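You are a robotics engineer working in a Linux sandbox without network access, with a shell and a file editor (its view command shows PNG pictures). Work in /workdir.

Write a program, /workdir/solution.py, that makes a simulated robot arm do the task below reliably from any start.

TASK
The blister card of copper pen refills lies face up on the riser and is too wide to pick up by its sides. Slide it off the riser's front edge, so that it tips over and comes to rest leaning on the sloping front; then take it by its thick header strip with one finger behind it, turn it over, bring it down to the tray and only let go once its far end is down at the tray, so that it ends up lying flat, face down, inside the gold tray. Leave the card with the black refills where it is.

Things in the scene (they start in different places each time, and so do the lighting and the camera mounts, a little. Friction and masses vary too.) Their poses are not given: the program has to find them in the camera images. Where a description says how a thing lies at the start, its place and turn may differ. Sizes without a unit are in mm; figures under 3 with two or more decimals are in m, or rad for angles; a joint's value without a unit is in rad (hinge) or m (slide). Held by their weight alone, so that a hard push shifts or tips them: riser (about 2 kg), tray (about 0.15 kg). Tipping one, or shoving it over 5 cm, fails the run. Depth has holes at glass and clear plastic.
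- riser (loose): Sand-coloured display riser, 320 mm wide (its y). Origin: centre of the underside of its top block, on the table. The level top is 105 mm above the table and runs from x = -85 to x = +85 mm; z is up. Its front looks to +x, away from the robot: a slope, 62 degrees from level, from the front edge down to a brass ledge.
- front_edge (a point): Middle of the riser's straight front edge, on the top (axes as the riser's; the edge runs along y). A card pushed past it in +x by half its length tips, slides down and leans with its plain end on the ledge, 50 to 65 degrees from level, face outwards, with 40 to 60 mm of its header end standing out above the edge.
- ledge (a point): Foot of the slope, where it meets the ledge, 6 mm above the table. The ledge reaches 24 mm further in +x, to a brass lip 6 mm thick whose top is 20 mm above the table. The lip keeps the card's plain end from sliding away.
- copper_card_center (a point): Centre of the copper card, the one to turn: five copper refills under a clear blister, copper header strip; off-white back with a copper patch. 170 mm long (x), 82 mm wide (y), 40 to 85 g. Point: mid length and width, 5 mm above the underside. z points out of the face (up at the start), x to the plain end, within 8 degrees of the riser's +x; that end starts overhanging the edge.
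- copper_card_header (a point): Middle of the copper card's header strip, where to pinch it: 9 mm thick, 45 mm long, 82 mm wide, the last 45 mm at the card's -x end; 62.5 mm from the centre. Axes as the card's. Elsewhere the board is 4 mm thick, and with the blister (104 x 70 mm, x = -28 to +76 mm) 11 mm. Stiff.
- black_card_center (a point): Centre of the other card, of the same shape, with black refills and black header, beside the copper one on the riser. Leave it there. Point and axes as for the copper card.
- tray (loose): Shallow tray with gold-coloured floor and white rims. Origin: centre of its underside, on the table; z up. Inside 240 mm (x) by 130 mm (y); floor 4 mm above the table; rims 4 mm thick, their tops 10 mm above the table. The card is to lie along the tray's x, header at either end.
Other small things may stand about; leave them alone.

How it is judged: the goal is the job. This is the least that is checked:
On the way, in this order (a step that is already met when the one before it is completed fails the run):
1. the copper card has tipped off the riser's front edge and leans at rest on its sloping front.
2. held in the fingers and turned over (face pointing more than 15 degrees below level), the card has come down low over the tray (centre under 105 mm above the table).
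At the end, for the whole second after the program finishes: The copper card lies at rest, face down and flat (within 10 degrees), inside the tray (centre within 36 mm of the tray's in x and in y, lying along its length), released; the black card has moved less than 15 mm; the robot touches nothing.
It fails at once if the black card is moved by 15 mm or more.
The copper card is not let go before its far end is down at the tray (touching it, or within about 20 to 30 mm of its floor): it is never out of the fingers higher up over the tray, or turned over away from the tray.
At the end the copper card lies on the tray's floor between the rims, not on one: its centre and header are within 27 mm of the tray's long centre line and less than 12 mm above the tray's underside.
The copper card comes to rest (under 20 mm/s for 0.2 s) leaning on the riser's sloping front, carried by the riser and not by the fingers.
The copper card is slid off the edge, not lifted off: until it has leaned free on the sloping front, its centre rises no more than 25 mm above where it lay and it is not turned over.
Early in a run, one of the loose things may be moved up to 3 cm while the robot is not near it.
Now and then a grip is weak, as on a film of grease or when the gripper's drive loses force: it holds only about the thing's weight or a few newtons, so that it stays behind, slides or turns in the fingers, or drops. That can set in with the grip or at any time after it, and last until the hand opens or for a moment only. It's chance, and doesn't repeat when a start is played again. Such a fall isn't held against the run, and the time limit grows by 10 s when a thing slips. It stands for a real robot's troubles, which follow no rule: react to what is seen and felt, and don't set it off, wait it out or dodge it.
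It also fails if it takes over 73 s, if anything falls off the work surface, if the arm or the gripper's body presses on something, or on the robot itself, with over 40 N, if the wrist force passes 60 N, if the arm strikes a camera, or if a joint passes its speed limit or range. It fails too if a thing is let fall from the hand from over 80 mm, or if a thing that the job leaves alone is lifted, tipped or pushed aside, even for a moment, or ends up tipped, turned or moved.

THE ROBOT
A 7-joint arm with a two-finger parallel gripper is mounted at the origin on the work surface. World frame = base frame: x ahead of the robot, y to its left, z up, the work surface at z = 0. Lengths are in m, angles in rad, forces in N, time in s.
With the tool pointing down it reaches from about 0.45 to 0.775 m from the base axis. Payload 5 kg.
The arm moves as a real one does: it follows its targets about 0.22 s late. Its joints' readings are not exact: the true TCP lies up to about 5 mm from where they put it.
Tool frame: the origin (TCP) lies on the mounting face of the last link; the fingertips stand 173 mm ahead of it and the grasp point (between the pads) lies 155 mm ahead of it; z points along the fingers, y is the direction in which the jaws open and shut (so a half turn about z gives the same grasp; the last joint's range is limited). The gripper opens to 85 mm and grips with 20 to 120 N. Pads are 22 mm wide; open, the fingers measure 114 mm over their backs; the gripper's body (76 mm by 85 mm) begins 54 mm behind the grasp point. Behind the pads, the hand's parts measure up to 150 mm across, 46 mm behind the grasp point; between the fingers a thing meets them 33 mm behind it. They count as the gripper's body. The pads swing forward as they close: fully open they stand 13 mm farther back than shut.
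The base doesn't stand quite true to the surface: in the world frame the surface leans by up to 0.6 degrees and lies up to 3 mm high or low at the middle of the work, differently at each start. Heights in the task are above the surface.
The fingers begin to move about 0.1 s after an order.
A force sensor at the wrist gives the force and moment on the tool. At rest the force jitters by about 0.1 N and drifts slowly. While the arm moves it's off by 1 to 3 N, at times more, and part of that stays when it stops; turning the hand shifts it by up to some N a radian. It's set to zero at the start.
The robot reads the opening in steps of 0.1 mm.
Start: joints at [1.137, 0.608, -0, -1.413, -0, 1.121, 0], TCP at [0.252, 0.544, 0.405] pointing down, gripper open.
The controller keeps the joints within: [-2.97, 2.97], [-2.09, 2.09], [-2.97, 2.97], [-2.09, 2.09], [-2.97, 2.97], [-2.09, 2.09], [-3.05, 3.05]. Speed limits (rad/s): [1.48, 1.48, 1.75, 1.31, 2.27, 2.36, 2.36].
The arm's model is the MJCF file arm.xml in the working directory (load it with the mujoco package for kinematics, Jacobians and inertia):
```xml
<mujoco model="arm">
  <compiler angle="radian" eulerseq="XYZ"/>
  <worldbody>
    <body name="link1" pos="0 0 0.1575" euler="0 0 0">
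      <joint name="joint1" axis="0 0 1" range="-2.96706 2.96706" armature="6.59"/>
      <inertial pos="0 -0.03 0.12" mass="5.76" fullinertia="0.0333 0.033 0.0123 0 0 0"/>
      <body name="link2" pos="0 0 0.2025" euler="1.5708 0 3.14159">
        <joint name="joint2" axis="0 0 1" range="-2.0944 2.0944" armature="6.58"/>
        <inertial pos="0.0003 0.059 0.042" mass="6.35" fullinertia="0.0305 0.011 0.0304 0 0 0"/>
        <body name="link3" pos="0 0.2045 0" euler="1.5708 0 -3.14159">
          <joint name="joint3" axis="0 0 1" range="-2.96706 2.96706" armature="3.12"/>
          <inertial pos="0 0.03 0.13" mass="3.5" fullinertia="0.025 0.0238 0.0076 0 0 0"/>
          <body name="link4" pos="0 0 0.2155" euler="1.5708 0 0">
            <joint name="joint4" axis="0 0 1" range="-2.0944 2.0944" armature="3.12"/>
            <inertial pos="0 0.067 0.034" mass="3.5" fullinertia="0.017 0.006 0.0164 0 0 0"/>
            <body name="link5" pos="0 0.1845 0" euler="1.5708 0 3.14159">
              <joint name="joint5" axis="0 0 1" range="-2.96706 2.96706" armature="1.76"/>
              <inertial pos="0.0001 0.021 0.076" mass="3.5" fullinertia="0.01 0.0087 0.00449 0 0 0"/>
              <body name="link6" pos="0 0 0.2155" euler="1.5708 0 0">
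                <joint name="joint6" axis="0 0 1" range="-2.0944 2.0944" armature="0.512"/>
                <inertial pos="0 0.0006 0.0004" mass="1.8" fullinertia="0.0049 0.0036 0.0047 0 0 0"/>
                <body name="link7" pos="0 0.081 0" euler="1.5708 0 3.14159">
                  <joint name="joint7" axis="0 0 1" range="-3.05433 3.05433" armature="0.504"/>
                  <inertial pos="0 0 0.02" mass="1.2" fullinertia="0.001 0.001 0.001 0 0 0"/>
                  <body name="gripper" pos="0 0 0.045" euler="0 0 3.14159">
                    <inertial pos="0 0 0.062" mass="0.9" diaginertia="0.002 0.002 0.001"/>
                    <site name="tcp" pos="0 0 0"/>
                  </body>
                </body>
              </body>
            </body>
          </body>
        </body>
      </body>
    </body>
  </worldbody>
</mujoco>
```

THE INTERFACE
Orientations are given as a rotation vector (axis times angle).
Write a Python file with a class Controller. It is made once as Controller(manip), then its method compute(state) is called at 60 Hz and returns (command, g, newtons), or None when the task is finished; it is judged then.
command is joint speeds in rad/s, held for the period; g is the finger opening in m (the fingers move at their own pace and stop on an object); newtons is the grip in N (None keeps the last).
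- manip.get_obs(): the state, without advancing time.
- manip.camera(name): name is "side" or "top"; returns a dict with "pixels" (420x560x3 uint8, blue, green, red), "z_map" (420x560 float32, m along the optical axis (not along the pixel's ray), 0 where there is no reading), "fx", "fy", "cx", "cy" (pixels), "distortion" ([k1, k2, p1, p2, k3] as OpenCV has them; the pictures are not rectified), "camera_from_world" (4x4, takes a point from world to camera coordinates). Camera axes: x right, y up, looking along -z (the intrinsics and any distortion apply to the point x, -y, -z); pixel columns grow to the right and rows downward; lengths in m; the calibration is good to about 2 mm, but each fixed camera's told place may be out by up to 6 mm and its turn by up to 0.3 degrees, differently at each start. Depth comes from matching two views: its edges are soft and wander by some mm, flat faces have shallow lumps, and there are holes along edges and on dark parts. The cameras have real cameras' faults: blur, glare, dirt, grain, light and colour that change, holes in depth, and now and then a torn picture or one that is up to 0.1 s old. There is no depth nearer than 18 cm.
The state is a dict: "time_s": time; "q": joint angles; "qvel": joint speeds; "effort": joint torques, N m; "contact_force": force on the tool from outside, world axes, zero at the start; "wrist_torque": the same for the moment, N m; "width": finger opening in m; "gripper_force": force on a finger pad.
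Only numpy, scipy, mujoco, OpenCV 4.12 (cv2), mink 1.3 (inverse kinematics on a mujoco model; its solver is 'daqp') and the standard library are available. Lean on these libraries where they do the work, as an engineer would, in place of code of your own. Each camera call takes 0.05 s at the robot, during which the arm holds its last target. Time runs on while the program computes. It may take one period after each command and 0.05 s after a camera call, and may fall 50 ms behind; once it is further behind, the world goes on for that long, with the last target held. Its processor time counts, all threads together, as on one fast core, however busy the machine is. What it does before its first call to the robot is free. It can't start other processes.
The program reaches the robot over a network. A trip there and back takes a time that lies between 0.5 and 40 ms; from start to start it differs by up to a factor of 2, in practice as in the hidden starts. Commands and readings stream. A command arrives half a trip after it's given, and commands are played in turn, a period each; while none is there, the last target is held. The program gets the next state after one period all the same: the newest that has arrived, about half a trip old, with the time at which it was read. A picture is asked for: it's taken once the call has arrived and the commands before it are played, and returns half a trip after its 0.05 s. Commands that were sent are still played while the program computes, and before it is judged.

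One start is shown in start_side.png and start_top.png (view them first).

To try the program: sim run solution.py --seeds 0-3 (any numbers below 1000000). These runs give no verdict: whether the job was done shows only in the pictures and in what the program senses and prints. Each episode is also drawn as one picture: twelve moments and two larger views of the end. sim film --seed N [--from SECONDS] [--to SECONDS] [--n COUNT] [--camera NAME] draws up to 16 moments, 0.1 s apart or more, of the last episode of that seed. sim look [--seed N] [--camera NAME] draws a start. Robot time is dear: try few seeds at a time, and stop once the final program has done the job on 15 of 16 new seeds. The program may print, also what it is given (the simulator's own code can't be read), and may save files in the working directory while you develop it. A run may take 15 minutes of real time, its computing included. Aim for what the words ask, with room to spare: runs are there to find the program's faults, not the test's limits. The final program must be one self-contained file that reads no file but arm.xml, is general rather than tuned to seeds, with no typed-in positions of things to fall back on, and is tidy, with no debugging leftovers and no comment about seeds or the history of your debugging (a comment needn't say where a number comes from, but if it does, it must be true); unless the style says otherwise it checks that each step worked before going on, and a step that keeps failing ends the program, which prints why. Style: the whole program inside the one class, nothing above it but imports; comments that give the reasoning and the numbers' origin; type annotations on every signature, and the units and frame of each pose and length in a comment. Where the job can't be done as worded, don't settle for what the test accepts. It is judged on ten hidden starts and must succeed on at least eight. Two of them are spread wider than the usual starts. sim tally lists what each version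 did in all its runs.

View /workdir/start_side.png

View /workdir/start_top.png

```bash
cd /workdir; ls -la; sim --help; sim run --help; sim look --help; sim film --help; nproc; python -V
```

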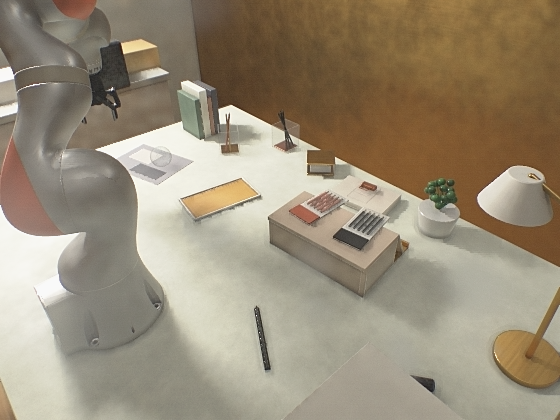

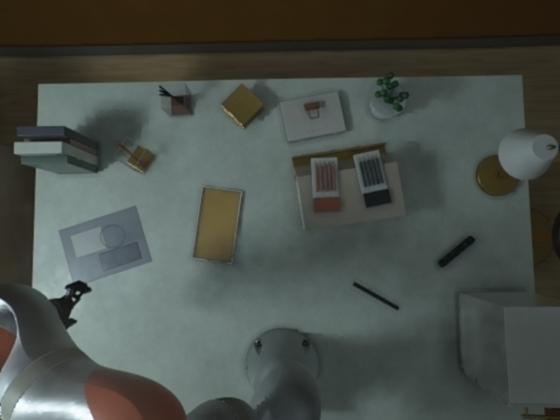

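```text
total 544
drwxr-xr-x  3 agent agent   4096 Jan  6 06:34 .
drwxr-xr-x 23 root  root    4096 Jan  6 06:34 ..
-rw-r--r--  1 agent agent   2242 Jan  1  1970 arm.xml
drwxr-xr-x  2 agent agent   4096 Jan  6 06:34 pics
-rw-r--r--  1 agent agent 316805 Jan  1  1970 start_side.png
-rw-r--r--  1 agent agent 220228 Jan  1  1970 start_top.png
usage: sim [-h] {run,look,film,tally} ...

positional arguments:
  {run,look,film,tally}

options:
  -h, --help            show this help message and exit
usage: sim run [-h] [--seeds SEEDS] [--film] program

positional arguments:
  program

options:
  -h, --help     show this help message and exit
  --seeds SEEDS
  --film
usage: sim look [-h] [--seed SEED] [--camera CAMERA]

options:
  -h, --help       show this help message and exit
  --seed SEED
  --camera CAMERA
usage: sim film [-h] [--seed SEED] [--from START] [--to STOP] [--n N]
                [--camera CAMERA]

options:
  -h, --help       show this help message and exit
  --seed SEED
  --from START
  --to STOP
  --n N
  --camera CAMERA
4
Python 3.13.15
```

```bash
cd /workdir; mkdir -p data; cat > cap.py <<'E'
import pickle, time, os, numpy as np
class Controller:
    def __init__(s, m):
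        s.m=m
        d={'obs':m.get_obs(),'top':[m.camera('top') for _ in range(4)],'side':[m.camera('side') for _ in range(4)]}
        n=len([f for f in os.listdir('/workdir/data') if f.startswith('cap')])
        pickle.dump(d,open(f'/workdir/data/cap{n}.pkl','wb'))
        print(n,d['obs'])
        for c in('top','side'):
            print({k:v for k,v in d[c][0].items() if k not in('pixels','z_map')})
    def compute(s,st): return None
E
sim run cap.py --seeds 0-7; ls data pics
```

```text
seed 0: ran (1.71 s)
  peaks (forces smoothed over 0.04 s; joint_speed as a share of its limit): {'wrist_N': 0.02, 'joint_speed': 0.0}
  printed:
    2 {'time_s': 0.0, 'q': array([ 1.13699737e+00,  6.07798732e-01,  4.98843103e-06, -1.41319866e+00,
            4.91561515e-08,  1.12059453e+00,  4.90508777e-06]), 'qvel': array([-1.44321045e-03, -5.84002249e-04, -1.22644197e-03,  3.76038690e-05,
            7.39188320e-04,  2.41887135e-03,  3.87782505e-04]), 'effort': array([-1.78897230e-01, -5.83304550e+01, -5.13550631e-01,  2.37744394e+01,
           -6.42299977e-01,  3.45570907e-02,  2.40035375e-02]), 'contact_force': array([0., 0., 0.]), 'wrist_torque': array([-0.00145594, -0.00094176, -0.00218997]), 'gripper_force': 0.0, 'width': 0.085426}
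    {'fx': 370.37, 'fy': 370.37, 'cx': 279.5, 'cy': 209.5, 'distortion': array([-0.05,  0.06,  0.  ,  0.  ,  0.  ]), 'camera_from_world': array([[-0.007355  , -0.99996719, -0.00339491, -0.01042805],
           [ 0.99773478, -0.00756551,  0.06684359, -0.51972284],
           [-0.06686708, -0.00289558,  0.99775769, -1.19938655],
           [ 0.        ,  0.        ,  0.        ,  1.        ]])}
    {'fx': 424.375, 'fy': 424.375, 'cx': 271.625, 'cy': 191.5625, 'distortion': array([ 0.16, -0.22,  0.  ,  0.  ,  0.  ]), 'camera_from_world': array([[ 0.76709898, -0.64152087,  0.00318171, -0.40485609],
           [ 0.37167038,  0.44845659,  0.81286396, -0.2591932 ],
           [-0.52289606, -0.62236456,  0.5824449 , -1.09365125],
           [ 0.        ,  0.        ,  0.        ,  1.        ]])}
seed 1: ran (1.71 s)
  peaks (forces smoothed over 0.04 s; joint_speed as a share of its limit): {'wrist_N': 0.03, 'joint_speed': 0.0}
  printed:
    1 {'time_s': 0.0, 'q': array([ 1.13700047e+00,  6.07801592e-01,  6.97289878e-07, -1.41320178e+00,
            8.46204753e-07,  1.12060286e+00, -1.24605436e-06]), 'qvel': array([-0.00121018, -0.00017998,  0.00157867,  0.001441  ,  0.00086916,
            0.00156671,  0.0007031 ]), 'effort': array([-4.56316284e-01, -5.79907930e+01, -6.29457915e-01,  2.39346805e+01,
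           -6.33993578e-01,  1.96195119e-02,  2.36539637e-02]), 'contact_force': array([0., 0., 0.]), 'wrist_torque': array([ 0.00216108, -0.00494446,  0.00146287]), 'gripper_force': 0.0, 'width': 0.085426}
    {'fx': 370.37, 'fy': 370.37, 'cx': 279.5, 'cy': 209.5, 'distortion': array([-0.05,  0.06,  0.  ,  0.  ,  0.  ]), 'camera_from_world': array([[-2.01614502e-02, -9.99795561e-01, -1.53341887e-03,
             1.08844706e-02],
           [ 9.97434012e-01, -2.02191609e-02,  6.86773384e-02,
            -5.15667732e-01],
           [-6.86943025e-02, -1.44849398e-04,  9.97637746e-01,
            -1.21782629e+00],
           [ 0.00000000e+00,  0.00000000e+00,  0.00000000e+00,
             1.00000000e+00]])}
    {'fx': 424.375, 'fy': 424.375, 'cx': 271.625, 'cy': 191.5625, 'distortion': array([ 0.16, -0.22,  0.  ,  0.  ,  0.  ]), 'camera_from_world': array([[ 0.75273432, -0.65774279, -0.0276669 , -0.38591811],
           [ 0.41120443,  0.4369402 ,  0.79999636, -0.28012046],
           [-0.51410306, -0.61356147,  0.59936663, -1.09712779],
           [ 0.        ,  0.        ,  0.        ,  1.        ]])}
seed 2: ran (1.71 s)
  peaks (forces smoothed over 0.04 s; joint_speed as a share of its limit): {'wrist_N': 0.02, 'joint_speed': 0.0}
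  printed:
    3 {'time_s': 0.0, 'q': array([ 1.13700478e+00,  6.07801554e-01,  2.52891374e-06, -1.41319907e+00,
           -2.51340086e-06,  1.12060546e+00,  7.71121705e-07]), 'qvel': array([ 0.00089056,  0.00091262,  0.00088207, -0.00044267,  0.00063963,
            0.00082532,  0.00013421]), 'effort': array([-1.09531693e-01, -5.83998671e+01, -5.07822329e-01,  2.37458468e+01,
           -6.31393445e-01,  4.17845791e-02, -4.14730620e-03]), 'contact_force': array([0., 0., 0.]), 'wrist_torque': array([ 0.00054426,  0.00283945, -0.00154647]), 'gripper_force': 0.0, 'width': 0.085426}
    {'fx': 370.37, 'fy': 370.37, 'cx': 279.5, 'cy': 209.5, 'distortion': array([-0.05,  0.06,  0.  ,  0.  ,  0.  ]), 'camera_from_world': array([[ 0.01456156, -0.99971674,  0.01882573, -0.02203429],
           [ 0.99713473,  0.01591656,  0.0739526 , -0.5214411 ],
           [-0.07423129,  0.01769493,  0.99708405, -1.21909904],
           [ 0.        ,  0.        ,  0.        ,  1.        ]])}
    {'fx': 424.375, 'fy': 424.375, 'cx': 271.625, 'cy': 191.5625, 'distortion': array([ 0.16, -0.22,  0.  ,  0.  ,  0.  ]), 'camera_from_world': array([[ 0.75264048, -0.65840193,  0.00626141, -0.4084433 ],
           [ 0.39036871,  0.45386071,  0.80101356, -0.27146725],
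           [-0.53023068, -0.60043097,  0.59861346, -1.1017982 ],
           [ 0.        ,  0.        ,  0.        ,  1.        ]])}
seed 3: ran (1.71 s)
  peaks (forces smoothed over 0.04 s; joint_speed as a share of its limit): {'wrist_N': 0.04, 'joint_speed': 0.0}
  printed:
    0 {'time_s': 0.0, 'q': array([ 1.13700177e+00,  6.07801132e-01, -5.02165661e-07, -1.41319932e+00,
            5.07444092e-06,  1.12060127e+00,  1.73848517e-06]), 'qvel': array([ 0.00021969,  0.00104951, -0.00038117, -0.00058892, -0.00010119,
           -0.00108629,  0.00016865]), 'effort': array([ 4.46790904e-01, -5.83782272e+01, -2.40492513e-01,  2.37246140e+01,
           -6.09482983e-01,  5.63448331e-02,  2.90757719e-02]), 'contact_force': array([0., 0., 0.]), 'wrist_torque': array([-0.00143829, -0.00199949, -0.00305757]), 'gripper_force': 0.0, 'width': 0.085426}
    {'fx': 370.37, 'fy': 370.37, 'cx': 279.5, 'cy': 209.5, 'distortion': array([-0.05,  0.06,  0.  ,  0.  ,  0.  ]), 'camera_from_world': array([[ 2.35189124e-02, -9.99654490e-01, -1.17371838e-02,
             6.74959987e-04],
           [ 9.98364322e-01,  2.28733478e-02,  5.23974227e-02,
            -4.97418007e-01],
           [-5.21108502e-02, -1.29503159e-02,  9.98557334e-01,
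            -1.22872937e+00],
           [ 0.00000000e+00,  0.00000000e+00,  0.00000000e+00,
             1.00000000e+00]])}
    {'fx': 424.375, 'fy': 424.375, 'cx': 271.625, 'cy': 191.5625, 'distortion': array([ 0.16, -0.22,  0.  ,  0.  ,  0.  ]), 'camera_from_world': array([[ 0.7539533 , -0.65670196,  0.01723247, -0.39226999],
           [ 0.36966661,  0.44580322,  0.81523377, -0.25724778],
           [-0.54304791, -0.60827791,  0.57887559, -1.07690224],
           [ 0.        ,  0.        ,  0.        ,  1.        ]])}
seed 4: ran (1.71 s)
  peaks (forces smoothed over 0.04 s; joint_speed as a share of its limit): {'wrist_N': 0.02, 'joint_speed': 0.0}
  printed:
    4 {'time_s': 0.0, 'q': array([ 1.13700147e+00,  6.07801766e-01,  1.69070401e-06, -1.41319670e+00,
            1.41319154e-06,  1.12060091e+00, -4.90186890e-06]), 'qvel': array([-6.02969116e-04, -7.31680957e-04, -6.52118601e-04,  3.25093089e-04,
            5.19049797e-04, -1.88515842e-04, -3.70862160e-05]), 'effort': array([-2.93993436e-01, -5.80339687e+01, -5.89205376e-01,  2.39097931e+01,
           -6.55904289e-01,  4.54290486e-02, -1.05973907e-02]), 'contact_force': array([0., 0., 0.]), 'wrist_torque': array([ 0.00567918, -0.00407902,  0.00609879]), 'gripper_force': 0.0, 'width': 0.085426}
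    {'fx': 370.37, 'fy': 370.37, 'cx': 279.5, 'cy': 209.5, 'distortion': array([-0.05,  0.06,  0.  ,  0.  ,  0.  ]), 'camera_from_world': array([[ 1.19651471e-02, -9.99838956e-01, -1.33752383e-02,
             3.83734791e-04],
           [ 9.97130880e-01,  1.09307266e-02,  7.49034476e-02,
            -5.21761460e-01],
           [-7.47451838e-02, -1.42330939e-02,  9.97101086e-01,
            -1.22116679e+00],
           [ 0.00000000e+00,  0.00000000e+00,  0.00000000e+00,
             1.00000000e+00]])}
    {'fx': 424.375, 'fy': 424.375, 'cx': 271.625, 'cy': 191.5625, 'distortion': array([ 0.16, -0.22,  0.  ,  0.  ,  0.  ]), 'camera_from_world': array([[ 0.78671429, -0.61730481, -0.00392367, -0.3954338 ],
           [ 0.37677509,  0.47512081,  0.79517341, -0.25691287],
           [-0.48900015, -0.62705263,  0.6063694 , -1.13007098],
           [ 0.        ,  0.        ,  0.        ,  1.        ]])}
seed 5: ran (1.71 s)
  peaks (forces smoothed over 0.04 s; joint_speed as a share of its limit): {'wrist_N': 0.03, 'joint_speed': 0.0}
  printed:
    5 {'time_s': 0.0, 'q': array([ 1.13700201e+00,  6.07798394e-01,  9.45735691e-07, -1.41320411e+00,
            1.96042585e-06,  1.12059697e+00, -5.98156889e-06]), 'qvel': array([-0.0007841 , -0.00140569,  0.00029352,  0.00014645,  0.00081806,
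           -0.00112699, -0.00088456]), 'effort': array([-2.33033762e-01, -5.84502178e+01, -5.49827254e-01,  2.36987859e+01,
           -6.54752030e-01,  3.74597152e-02,  3.47486245e-02]), 'contact_force': array([0., 0., 0.]), 'wrist_torque': array([-0.00047996,  0.00128469,  0.00205937]), 'gripper_force': 0.0, 'width': 0.085426}
    {'fx': 370.37, 'fy': 370.37, 'cx': 279.5, 'cy': 209.5, 'distortion': array([-0.05,  0.06,  0.  ,  0.  ,  0.  ]), 'camera_from_world': array([[-0.01620167, -0.99982763,  0.00906692, -0.0034878 ],
           [ 0.99795578, -0.01560934,  0.06197261, -0.50669415],
           [-0.0618204 ,  0.01005245,  0.99803667, -1.21106489],
           [ 0.        ,  0.        ,  0.        ,  1.        ]])}
    {'fx': 424.375, 'fy': 424.375, 'cx': 271.625, 'cy': 191.5625, 'distortion': array([ 0.16, -0.22,  0.  ,  0.  ,  0.  ]), 'camera_from_world': array([[ 0.74808662, -0.66300373, -0.02815073, -0.38018408],
           [ 0.39950406,  0.41608865,  0.81686397, -0.29256211],
           [-0.52987065, -0.62233134,  0.57614304, -1.1014957 ],
           [ 0.        ,  0.        ,  0.        ,  1.        ]])}
seed 6: ran (1.71 s)
  peaks (forces smoothed over 0.04 s; joint_speed as a share of its limit): {'wrist_N': 0.03, 'joint_speed': 0.0}
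  printed:
    6 {'time_s': 0.0, 'q': array([ 1.13699722e+00,  6.07797828e-01,  7.35290846e-07, -1.41320065e+00,
           -3.64338584e-06,  1.12060492e+00, -7.59131374e-07]), 'qvel': array([ 0.00012239, -0.00084255, -0.00044449,  0.00028368,  0.00041854,
           -0.00061075,  0.00018023]), 'effort': array([-4.22391362e-01, -5.80825710e+01, -6.39714692e-01,  2.38709436e+01,
           -6.77793827e-01,  3.20244832e-02,  5.43716881e-03]), 'contact_force': array([0., 0., 0.]), 'wrist_torque': array([0.00249852, 0.00090924, 0.00115883]), 'gripper_force': 0.0, 'width': 0.085426}
    {'fx': 370.37, 'fy': 370.37, 'cx': 279.5, 'cy': 209.5, 'distortion': array([-0.05,  0.06,  0.  ,  0.  ,  0.  ]), 'camera_from_world': array([[ 1.27443619e-02, -9.99918601e-01,  6.11046478e-04,
            -2.34316986e-02],
           [ 9.98963345e-01,  1.27588900e-02,  4.36972155e-02,
            -5.20292543e-01],
           [-4.37014548e-02,  5.35199056e-05,  9.99044634e-01,
            -1.22442930e+00],
           [ 0.00000000e+00,  0.00000000e+00,  0.00000000e+00,
             1.00000000e+00]])}
    {'fx': 424.375, 'fy': 424.375, 'cx': 271.625, 'cy': 191.5625, 'distortion': array([ 0.16, -0.22,  0.  ,  0.  ,  0.  ]), 'camera_from_world': array([[ 0.78028168, -0.62513762,  0.01906449, -0.4055175 ],
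           [ 0.35413075,  0.46673187,  0.81040284, -0.26573398],
           [-0.51551131, -0.62559117,  0.58556279, -1.10434386],
           [ 0.        ,  0.        ,  0.        ,  1.        ]])}
seed 7: ran (1.71 s)
  peaks (forces smoothed over 0.04 s; joint_speed as a share of its limit): {'wrist_N': 0.04, 'joint_speed': 0.0}
  printed:
    7 {'time_s': 0.0, 'q': array([ 1.13699824e+00,  6.07801840e-01,  1.09370894e-07, -1.41320547e+00,
            1.48690676e-06,  1.12059807e+00, -7.50606351e-07]), 'qvel': array([ 3.58030380e-05,  1.48935175e-04,  1.16752199e-03, -7.82958636e-04,
            8.24716326e-04,  6.17492733e-04, -6.07033136e-04]), 'effort': array([ 7.01728079e-02, -5.84965088e+01, -4.65353711e-01,  2.37402063e+01,
           -6.39859302e-01,  1.85620794e-02,  2.58762581e-02]), 'contact_force': array([0., 0., 0.]), 'wrist_torque': array([-0.00304988,  0.00204246,  0.00553314]), 'gripper_force': 0.0, 'width': 0.085426}
    {'fx': 370.37, 'fy': 370.37, 'cx': 279.5, 'cy': 209.5, 'distortion': array([-0.05,  0.06,  0.  ,  0.  ,  0.  ]), 'camera_from_world': array([[ 0.02993746, -0.99930323, -0.02228901, -0.00464302],
           [ 0.99601243,  0.02794915,  0.08472353, -0.51397916],
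           [-0.08404154, -0.02473654,  0.99615517, -1.19588779],
           [ 0.        ,  0.        ,  0.        ,  1.        ]])}
    {'fx': 424.375, 'fy': 424.375, 'cx': 271.625, 'cy': 191.5625, 'distortion': array([ 0.16, -0.22,  0.  ,  0.  ,  0.  ]), 'camera_from_world': array([[ 0.76304413, -0.64584432, -0.02547099, -0.37137244],
           [ 0.39540232,  0.43525608,  0.80883197, -0.26198517],
           [-0.51129313, -0.62724577,  0.58748794, -1.12377199],
           [ 0.        ,  0.        ,  0.        ,  1.        ]])}
8 run
data:
cap0.pkl
cap1.pkl
cap2.pkl
cap3.pkl
cap4.pkl
cap5.pkl
cap6.pkl
cap7.pkl

pics:
```

```bash
cd /workdir; cat > viz.py <<'E'
import pickle,numpy as np,cv2
def cloud(c):
    h,w=c['z_map'].shape
    K=np.array([[c['fx'],0,c['cx']],[0,c['fy'],c['cy']],[0,0,1]])
    uv=np.stack(np.meshgrid(np.arange(w),np.arange(h)),-1).reshape(-1,1,2).astype(np.float64)
    n=cv2.undistortPoints(uv,K,c['distortion']).reshape(h,w,2)
    z=c['z_map']
    P=np.stack([n[...,0]*z,-n[...,1]*z,-z],-1)
    T=np.linalg.inv(c['camera_from_world'])
    W=P@T[:3,:3].T+T[:3,3]; W[z==0]=np.nan
    return W
if __name__=='__main__':
  for cam,box in(('top',(110,300,150,450)),('side',(150,340,150,450))):
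    rows=[];rz=[]
    for i in range(8):
        d=pickle.load(open(f'data/cap{i}.pkl','rb'))
        c=d[cam][0]
        a,b,e,f=box
        im=c['pixels'][a:b,e:f]
        W=cloud(c)[a:b,e:f,2]
        z=cv2.applyColorMap(np.clip(np.nan_to_num((W+.01)/.14*255),0,255).astype(np.uint8),cv2.COLORMAP_TURBO); z[np.isnan(W)]=0
        rows.append(cv2.resize(np.hstack([im,z]),None,fx=1.6,fy=1.6,interpolation=cv2.INTER_CUBIC))
    cv2.imwrite(f'pics/{cam}.png',np.vstack([np.hstack(rows[i:i+2]) for i in range(0,8,2)]))
E
python viz.py
```

View /workdir/pics/top.png

View /workdir/pics/side.png

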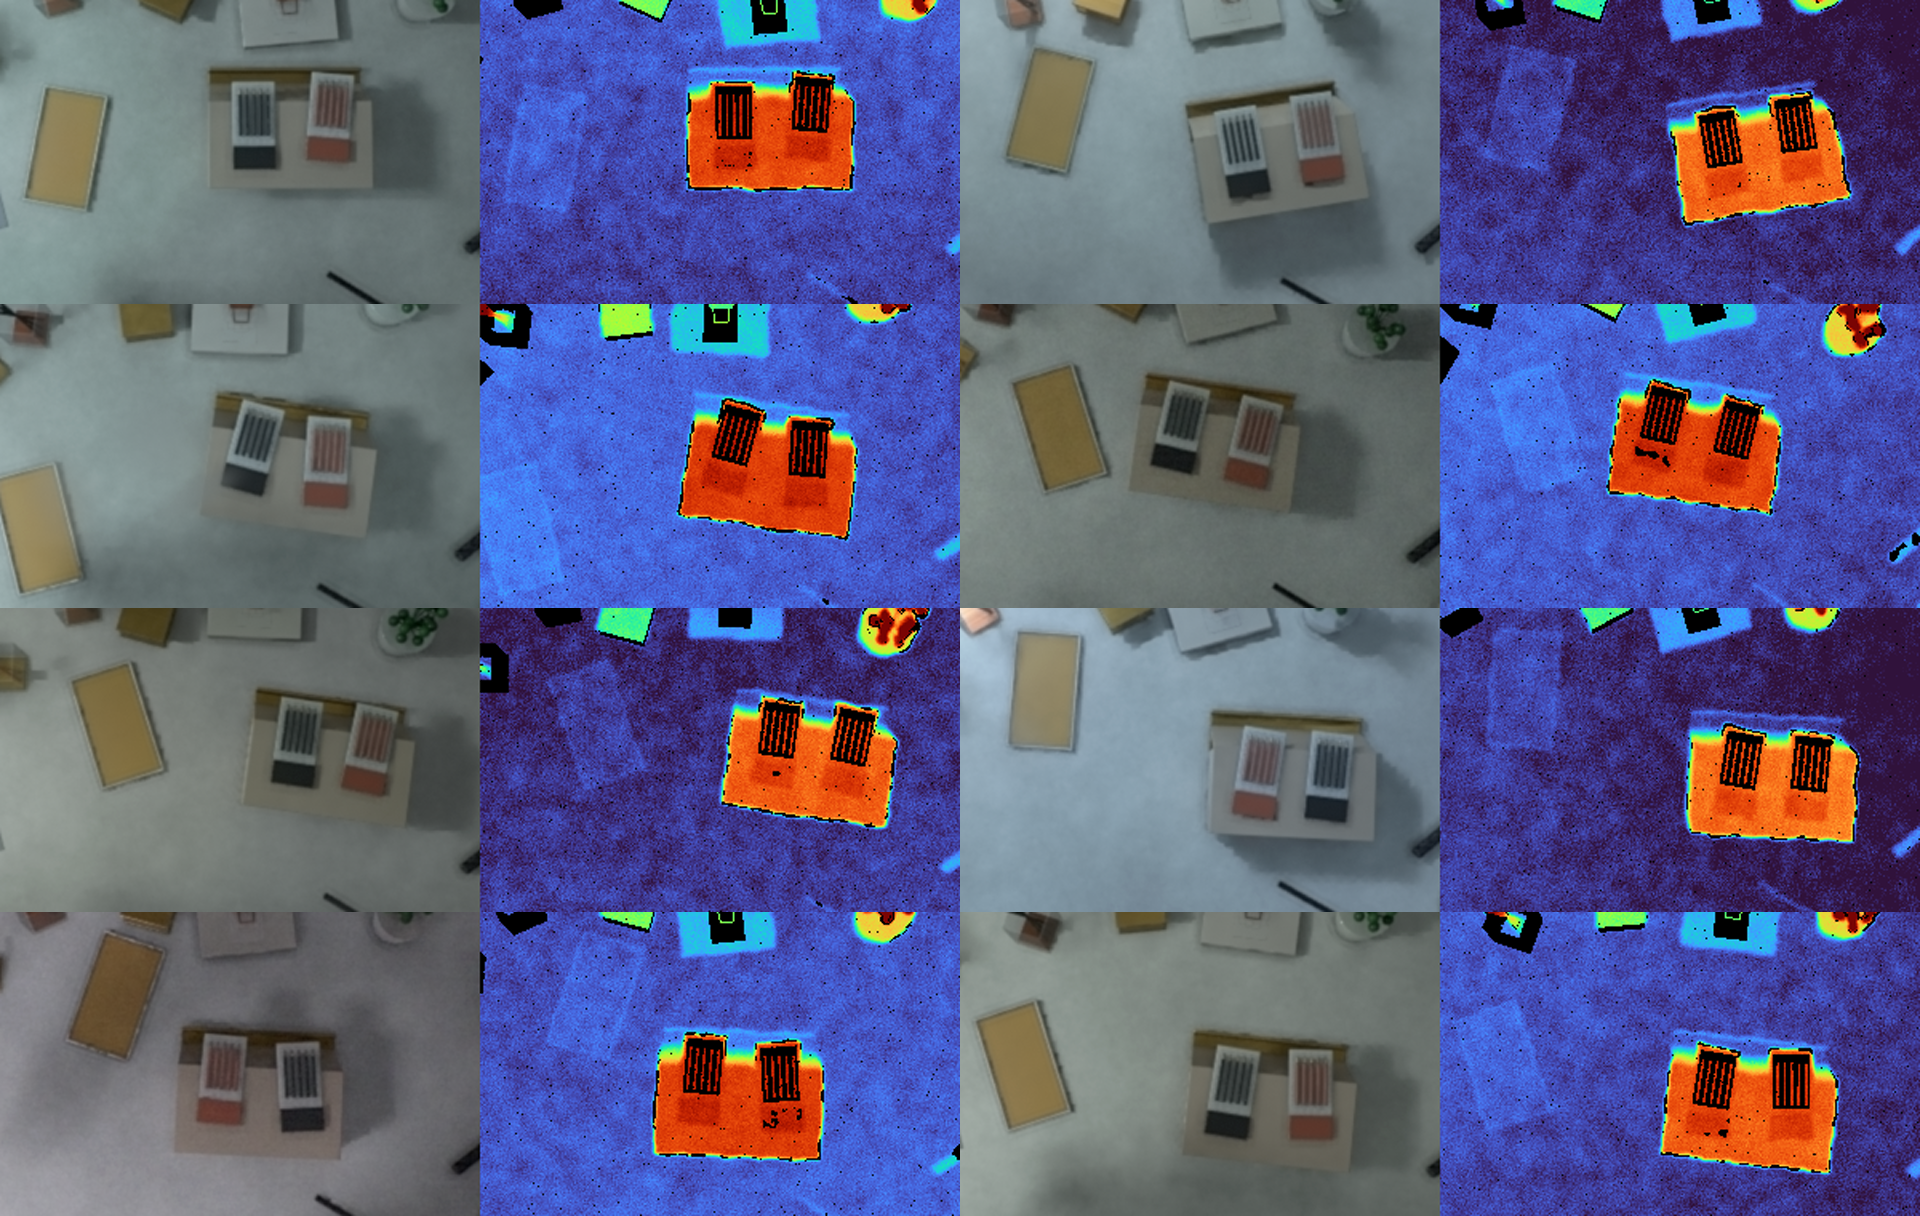

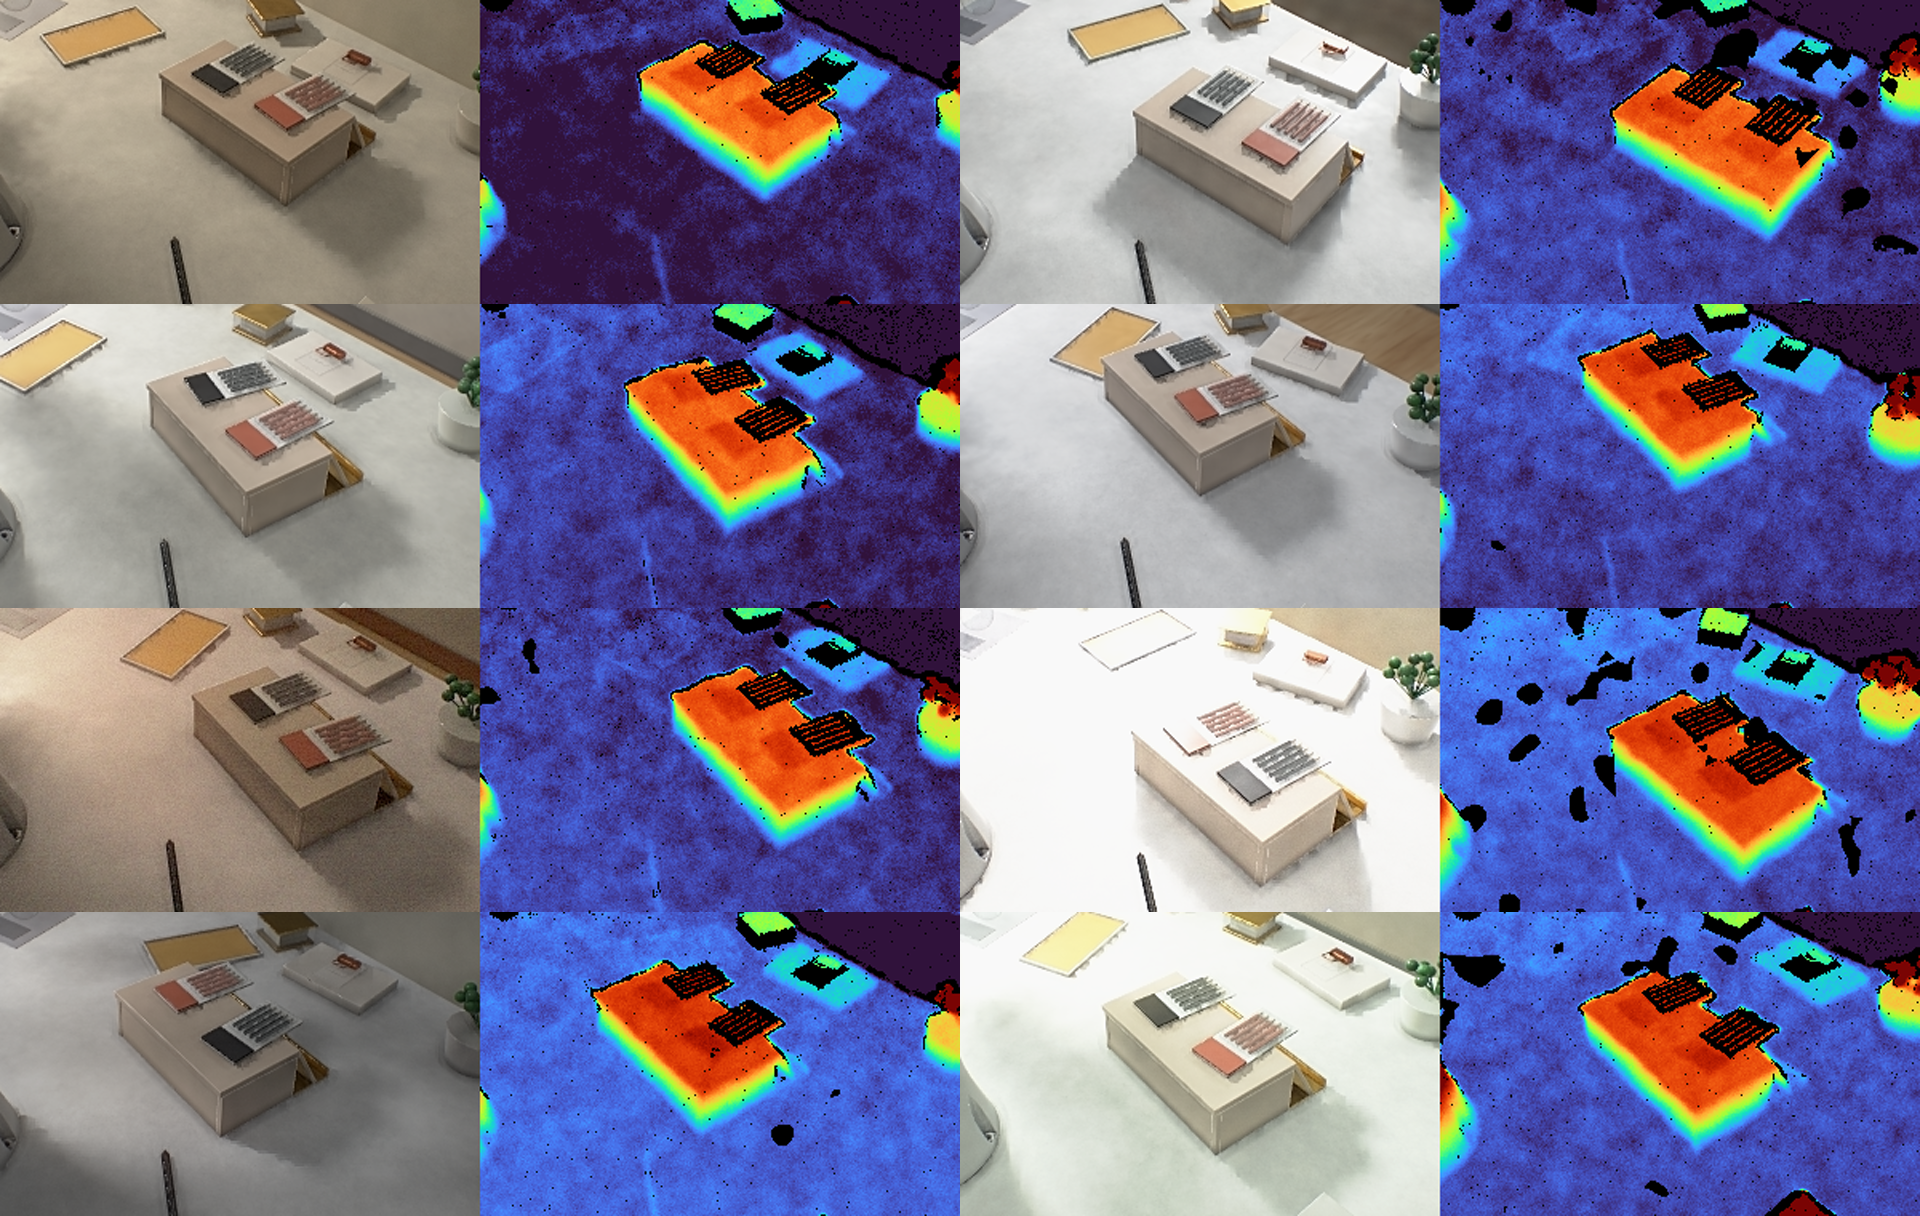

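```bash
cd /workdir; cat > v2.py <<'E'
import pickle,numpy as np,cv2
from viz import cloud
def proj(c,P):
    T=c['camera_from_world'];p=(P.reshape(-1,3)@T[:3,:3].T+T[:3,3])*[1,-1,-1]
    K=np.array([[c['fx'],0,c['cx']],[0,c['fy'],c['cy']],[0,0,1]])
    return cv2.projectPoints(p,np.zeros(3),np.zeros(3),K,c['distortion'])[0].reshape(P.shape[:-1]+(2,)).astype(np.float32)
rows=[]
for i in range(8):
    d=pickle.load(open(f'data/cap{i}.pkl','rb'))
    c=d['top'][0]; im=np.median([k['pixels'] for k in d['top'][:3]],0).astype(np.float32)
    W=cloud(c); tab=(np.abs(W[...,2])<.012)&(W[...,0]>.2)&(np.abs(W[...,1])<.6)
    wb=np.median(im[tab],0); 
    top=(np.abs(W[...,2]-.105)<.015)&(W[...,0]>.35)&(W[...,0]<.7)&(np.abs(W[...,1]+.15)<.35)
    ctr=np.median(W[top],0);print(i,wb,ctr,np.median(W[tab][:,2]))
    gx,gy=np.meshgrid(ctr[0]+np.arange(.2,-.13,-.001),ctr[1]+np.arange(.22,-.22,-.001),indexing='ij')
    uv=proj(c,np.stack([gx,gy,gx*0+ctr[2]],-1))
    o=cv2.remap(im/wb,uv,None,cv2.INTER_CUBIC)
    red=np.log((o[...,2]+.05)/(o[...,1]+.05))
    rows.append(np.hstack([np.clip(o*170,0,255).astype(np.uint8),cv2.applyColorMap(np.clip(red*255+20,0,255).astype(np.uint8),cv2.COLORMAP_TURBO)]))
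cv2.imwrite('pics/o.png',np.vstack([np.hstack(rows[i:i+2]) for i in range(0,8,2)]))
E
python v2.py
```

View /workdir/pics/o.png

```text
0 [123. 127. 113.] [ 0.52184281 -0.15160118  0.10754539] 0.0019698864281282313
1 [137. 132. 117.] [ 0.48495249 -0.22002787  0.10052771] -0.0047244596994617805
2 [126. 128. 114.] [ 0.47133957 -0.16757945  0.11019885] 0.005964620220463401
3 [105. 108. 101.] [ 0.51984462 -0.103971    0.10898345] 0.00438098660395847
4 [112. 116. 112.] [ 0.50557575 -0.23420881  0.10293913] -0.003897277283873457
5 [165. 151. 131.] [ 0.44137203 -0.25000131  0.09906968] -0.004256088738724184
6 [110. 105. 106.] [ 0.437944   -0.11339122  0.10996393] 0.0032629547944771353
7 [119. 124. 119.] [ 0.42550673 -0.18809392  0.10383645] 0.0003987977732682335
```

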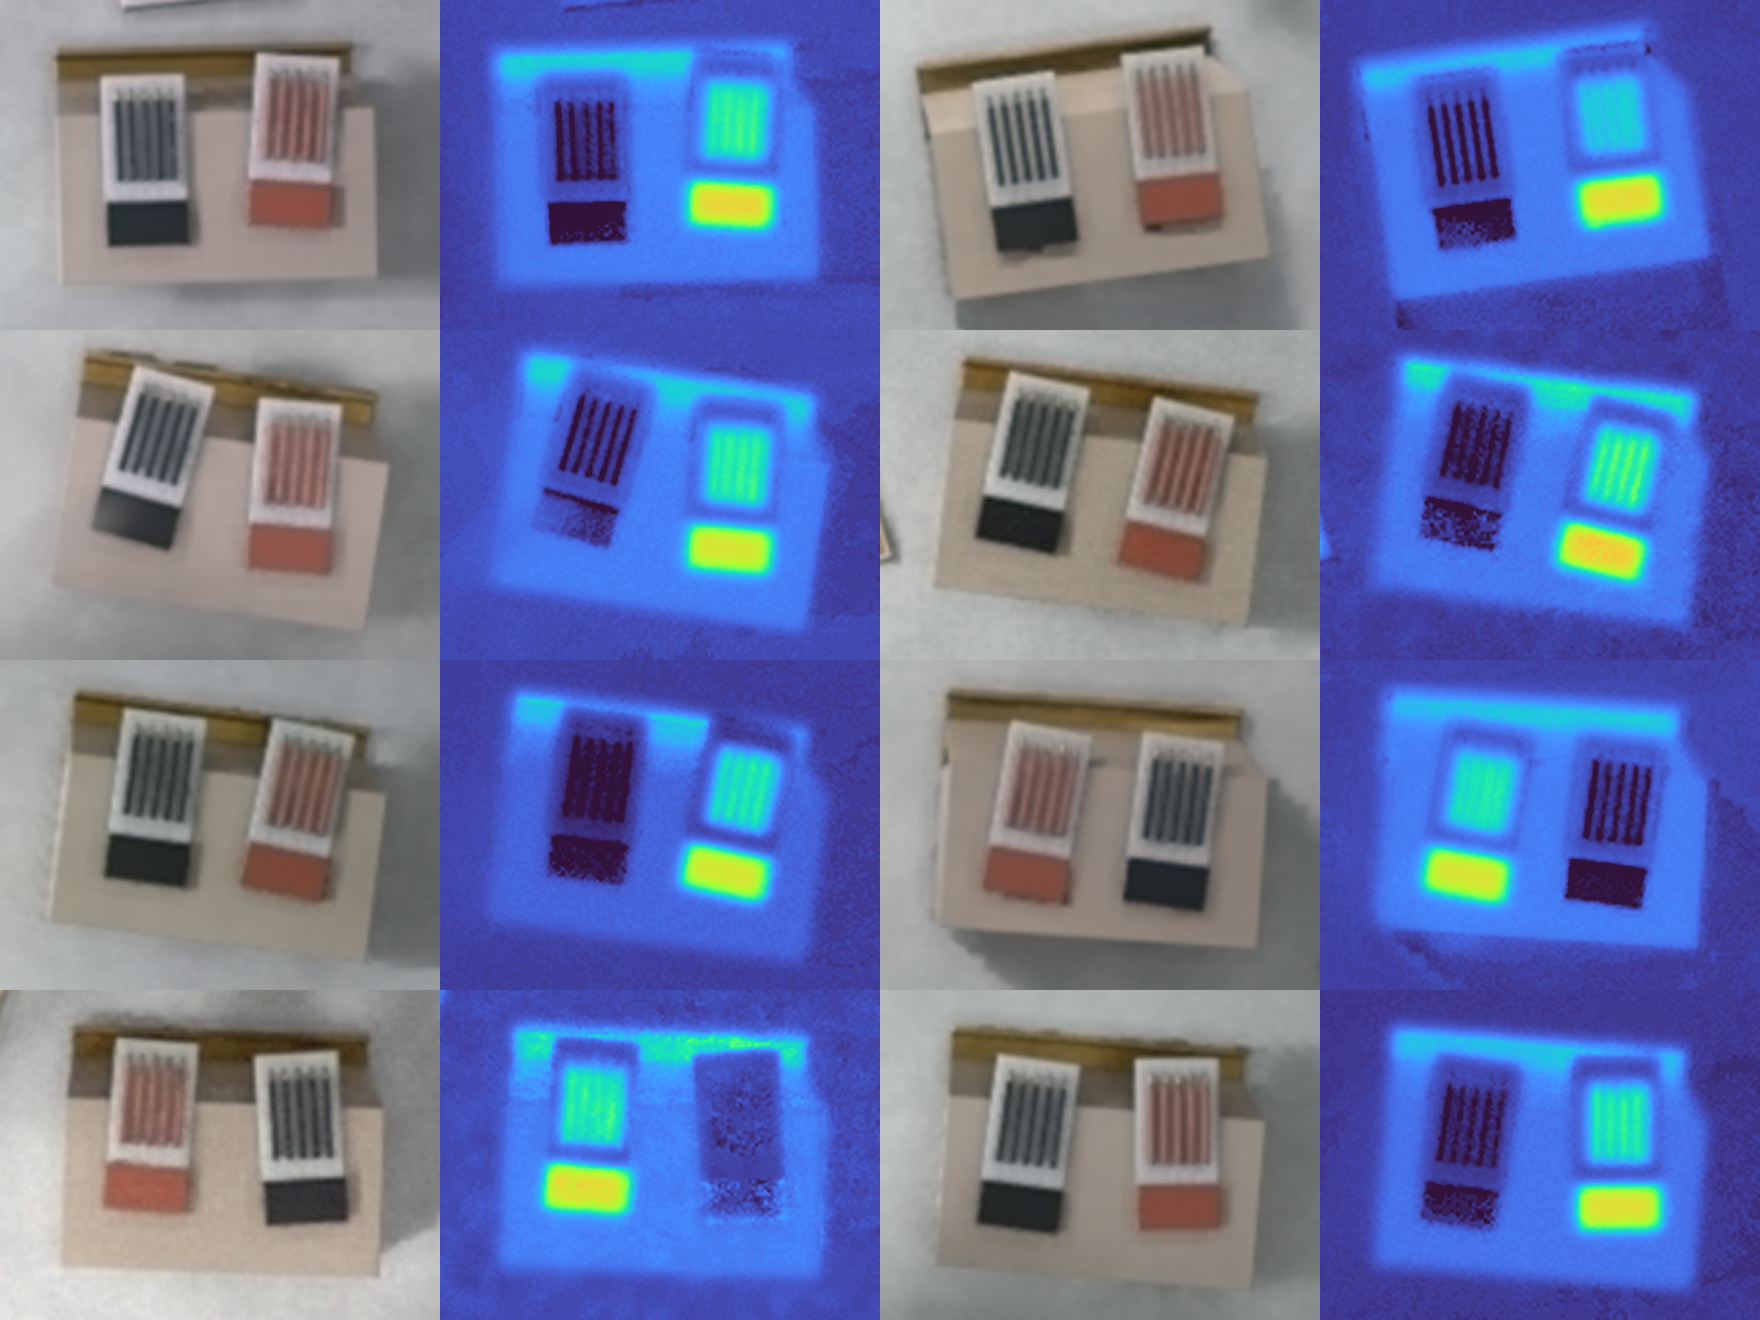

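```bash
cd /workdir; cat > tip.py <<'E'
import mujoco,numpy as np
def run(mu,stop,v,mupad=1.0,com=0):
    s,c=np.sin(np.radians(62)),np.cos(np.radians(62))
    L=.099/s
    xml=f'''<mujoco><option timestep="0.002" cone="elliptic" impratio="10"/><default><geom friction="{mu}" solref="0.005 1"/></default><worldbody>
    <geom type="plane" size="1 1 1"/><geom type="box" size=".085 .16 .0525" pos="0 0 .0525"/>
    <geom type="box" size="{L/2} .16 .003" pos="{.085+L/2*c-.003*s} 0 {.105-L/2*s-.003*c}" euler="0 62 0"/>
    <geom type="box" size=".02 .16 .003" pos=".145 0 .003"/><geom type="box" size=".003 .16 .01" pos=".1646 0 .01"/>
    <body pos=".05 0 .1101"><freejoint/><inertial pos="{com} 0 0" mass=".06" diaginertia="3.4e-5 1.4e-4 1.73e-4"/>
    <geom type="box" size=".085 .041 .002" pos="0 0 -.003"/><geom type="box" size=".0225 .041 .0045" pos="-.0625 0 -.0005"/><geom type="box" size=".052 .035 .0035" pos=".024 0 .0025"/></body>
    <body pos="-.05 0 .128"><joint name="p" type="slide" axis="1 0 0" damping="200"/><geom type="box" size=".011 .004 .02" pos="0 .028 0" friction="{mupad}" mass="1"/><geom type="box" size=".011 .004 .02" pos="0 -.028 0" friction="{mupad}" mass="1"/></body>
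    </worldbody><actuator><position joint="p" kp="10000"/></actuator></mujoco>'''
    m=mujoco.MjModel.from_xml_string(xml);d=mujoco.MjData(m)
    end=.085-.17+stop+.039; t0=None
    while d.time<end/v+2:
        d.ctrl[0]=min(end,v*d.time);mujoco.mj_step(m,d)
        R=d.xmat[1].reshape(3,3)
        if t0 is None and -R[2,0]>.2:t0=d.qpos[0]
    return f'{np.degrees(np.arcsin(-R[2,0])):3.0f}/{(t0 or 0)*1e3:3.0f}'
for com in(0,-.005):
 for v in(.008,.02,.05):
  print('com',com,'v',v)
  for mu in(.15,.25,.35,.5,.7,.9):
    print(mu,[run(mu,st,v,com=com) for st in(.088,.093,.098,.105,.112,.12)])
E
python tip.py
```

```text
com 0 v 0.008
0.15 ['  0/ 89', ' 54/ 93', ' 54/ 93', ' 54/ 93', ' 54/ 93', ' 54/ 93']
0.25 [' 54/ 89', ' 53/ 94', ' 53/ 99', ' 54/ 99', ' 54/ 99', ' 54/ 99']
0.35 [' 60/ 89', ' 62/ 94', ' 61/ 99', ' 59/102', ' 59/102', ' 59/102']
0.5 [' 18/ 89', ' 60/ 94', ' 60/ 99', ' 60/105', ' 57/109', ' 57/109']
0.7 ['  0/  0', ' 61/ 94', ' 60/ 99', ' 62/106', ' 57/112', ' 45/120']
0.9 ['  0/  0', ' 63/ 94', ' 61/ 99', ' 61/105', ' 58/112', ' 45/119']
com 0 v 0.02
0.15 ['  0/ 89', ' 54/ 94', ' 54/ 96', ' 54/ 96', ' 54/ 96', ' 54/ 96']
0.25 [' 54/ 89', ' 54/ 94', ' 54/ 99', ' 54/103', ' 54/103', ' 54/103']
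0.35 [' 60/ 89', ' 62/ 94', ' 61/ 99', ' 57/106', '  8/111', '  8/111']
0.5 [' 60/ 89', ' 60/ 94', ' 59/ 99', ' 60/106', ' 47/112', ' 43/117']
0.7 [' 61/ 89', ' 60/ 94', ' 60/ 99', ' 61/106', ' 58/112', ' 45/120']
0.9 [' 61/ 89', ' 60/ 94', ' 62/ 99', ' 61/106', ' 49/112', ' 46/120']
com 0 v 0.05
0.15 ['  0/ 89', ' 54/ 94', ' 54/ 99', '  0/104', '  0/104', '  0/104']
0.25 [' 54/ 89', ' 54/ 94', ' 54/ 99', ' 54/106', '  0/109', '  0/109']
0.35 [' 60/ 89', ' 60/ 94', ' 61/ 99', ' 57/106', '  8/113', '  8/113']
0.5 [' 60/ 89', ' 60/ 94', ' 59/ 99', ' 60/106', ' 47/112', ' 41/120']
0.7 [' 61/ 89', ' 61/ 94', ' 60/ 99', ' 62/106', ' 56/112', ' 45/120']
0.9 [' 61/ 89', ' 61/ 94', ' 62/ 99', ' 61/106', ' 58/112', ' 45/120']
com -0.005 v 0.008
0.15 ['  0/  0', '  0/ 94', '  0/ 98', '  0/ 98', '  0/ 98', '  0/ 98']
0.25 ['  0/  0', ' 54/ 94', ' 54/ 99', ' 54/103', ' 54/103', ' 54/103']
0.35 ['  0/  0', ' 54/ 94', ' 54/ 99', ' 54/105', ' 54/107', ' 54/107']
0.5 ['  0/  0', ' 48/ 94', ' 59/ 99', ' 60/105', ' 59/112', ' 59/112']
0.7 ['  0/  0', '  0/  0', ' 61/ 99', ' 62/106', ' 58/112', ' 45/120']
0.9 ['  0/  0', '  0/  0', ' 57/ 99', ' 61/106', ' 59/112', ' 46/120']
com -0.005 v 0.02
0.15 ['  0/  0', '  0/ 94', '  0/ 99', '  0/100', '  0/100', '  0/100']
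0.25 ['  0/  0', ' 54/ 94', ' 54/ 99', ' 54/106', '  0/107', '  0/107']
0.35 ['  0/  0', ' 54/ 94', ' 60/ 99', ' 54/106', '  7/112', '  8/114']
0.5 ['  0/  0', ' 62/ 94', ' 60/ 99', ' 61/106', ' 47/112', ' 41/120']
0.7 ['  0/  0', ' 17/ 94', ' 60/ 99', ' 62/106', ' 57/112', ' 46/120']
0.9 ['  0/  0', '  0/  0', ' 60/ 99', ' 62/106', ' 59/112', ' 46/120']
com -0.005 v 0.05
0.15 ['  0/  0', '  0/ 94', '  0/ 99', '  0/108', '  0/108', '  0/108']
0.25 ['  0/  0', ' 53/ 94', ' 53/ 99', ' 53/106', '  0/112', '  0/115']
0.35 ['  0/  0', ' 54/ 94', ' 60/ 99', ' 54/106', '  8/112', '  7/121']
0.5 ['  0/  0', ' 62/ 94', ' 61/ 99', ' 60/106', ' 47/112', ' 41/120']
0.7 ['  0/  0', ' 60/ 94', ' 61/ 99', ' 62/106', ' 58/112', ' 44/120']
0.9 ['  0/  0', ' 61/ 94', ' 61/ 99', ' 61/106', ' 59/112', ' 46/120']
```

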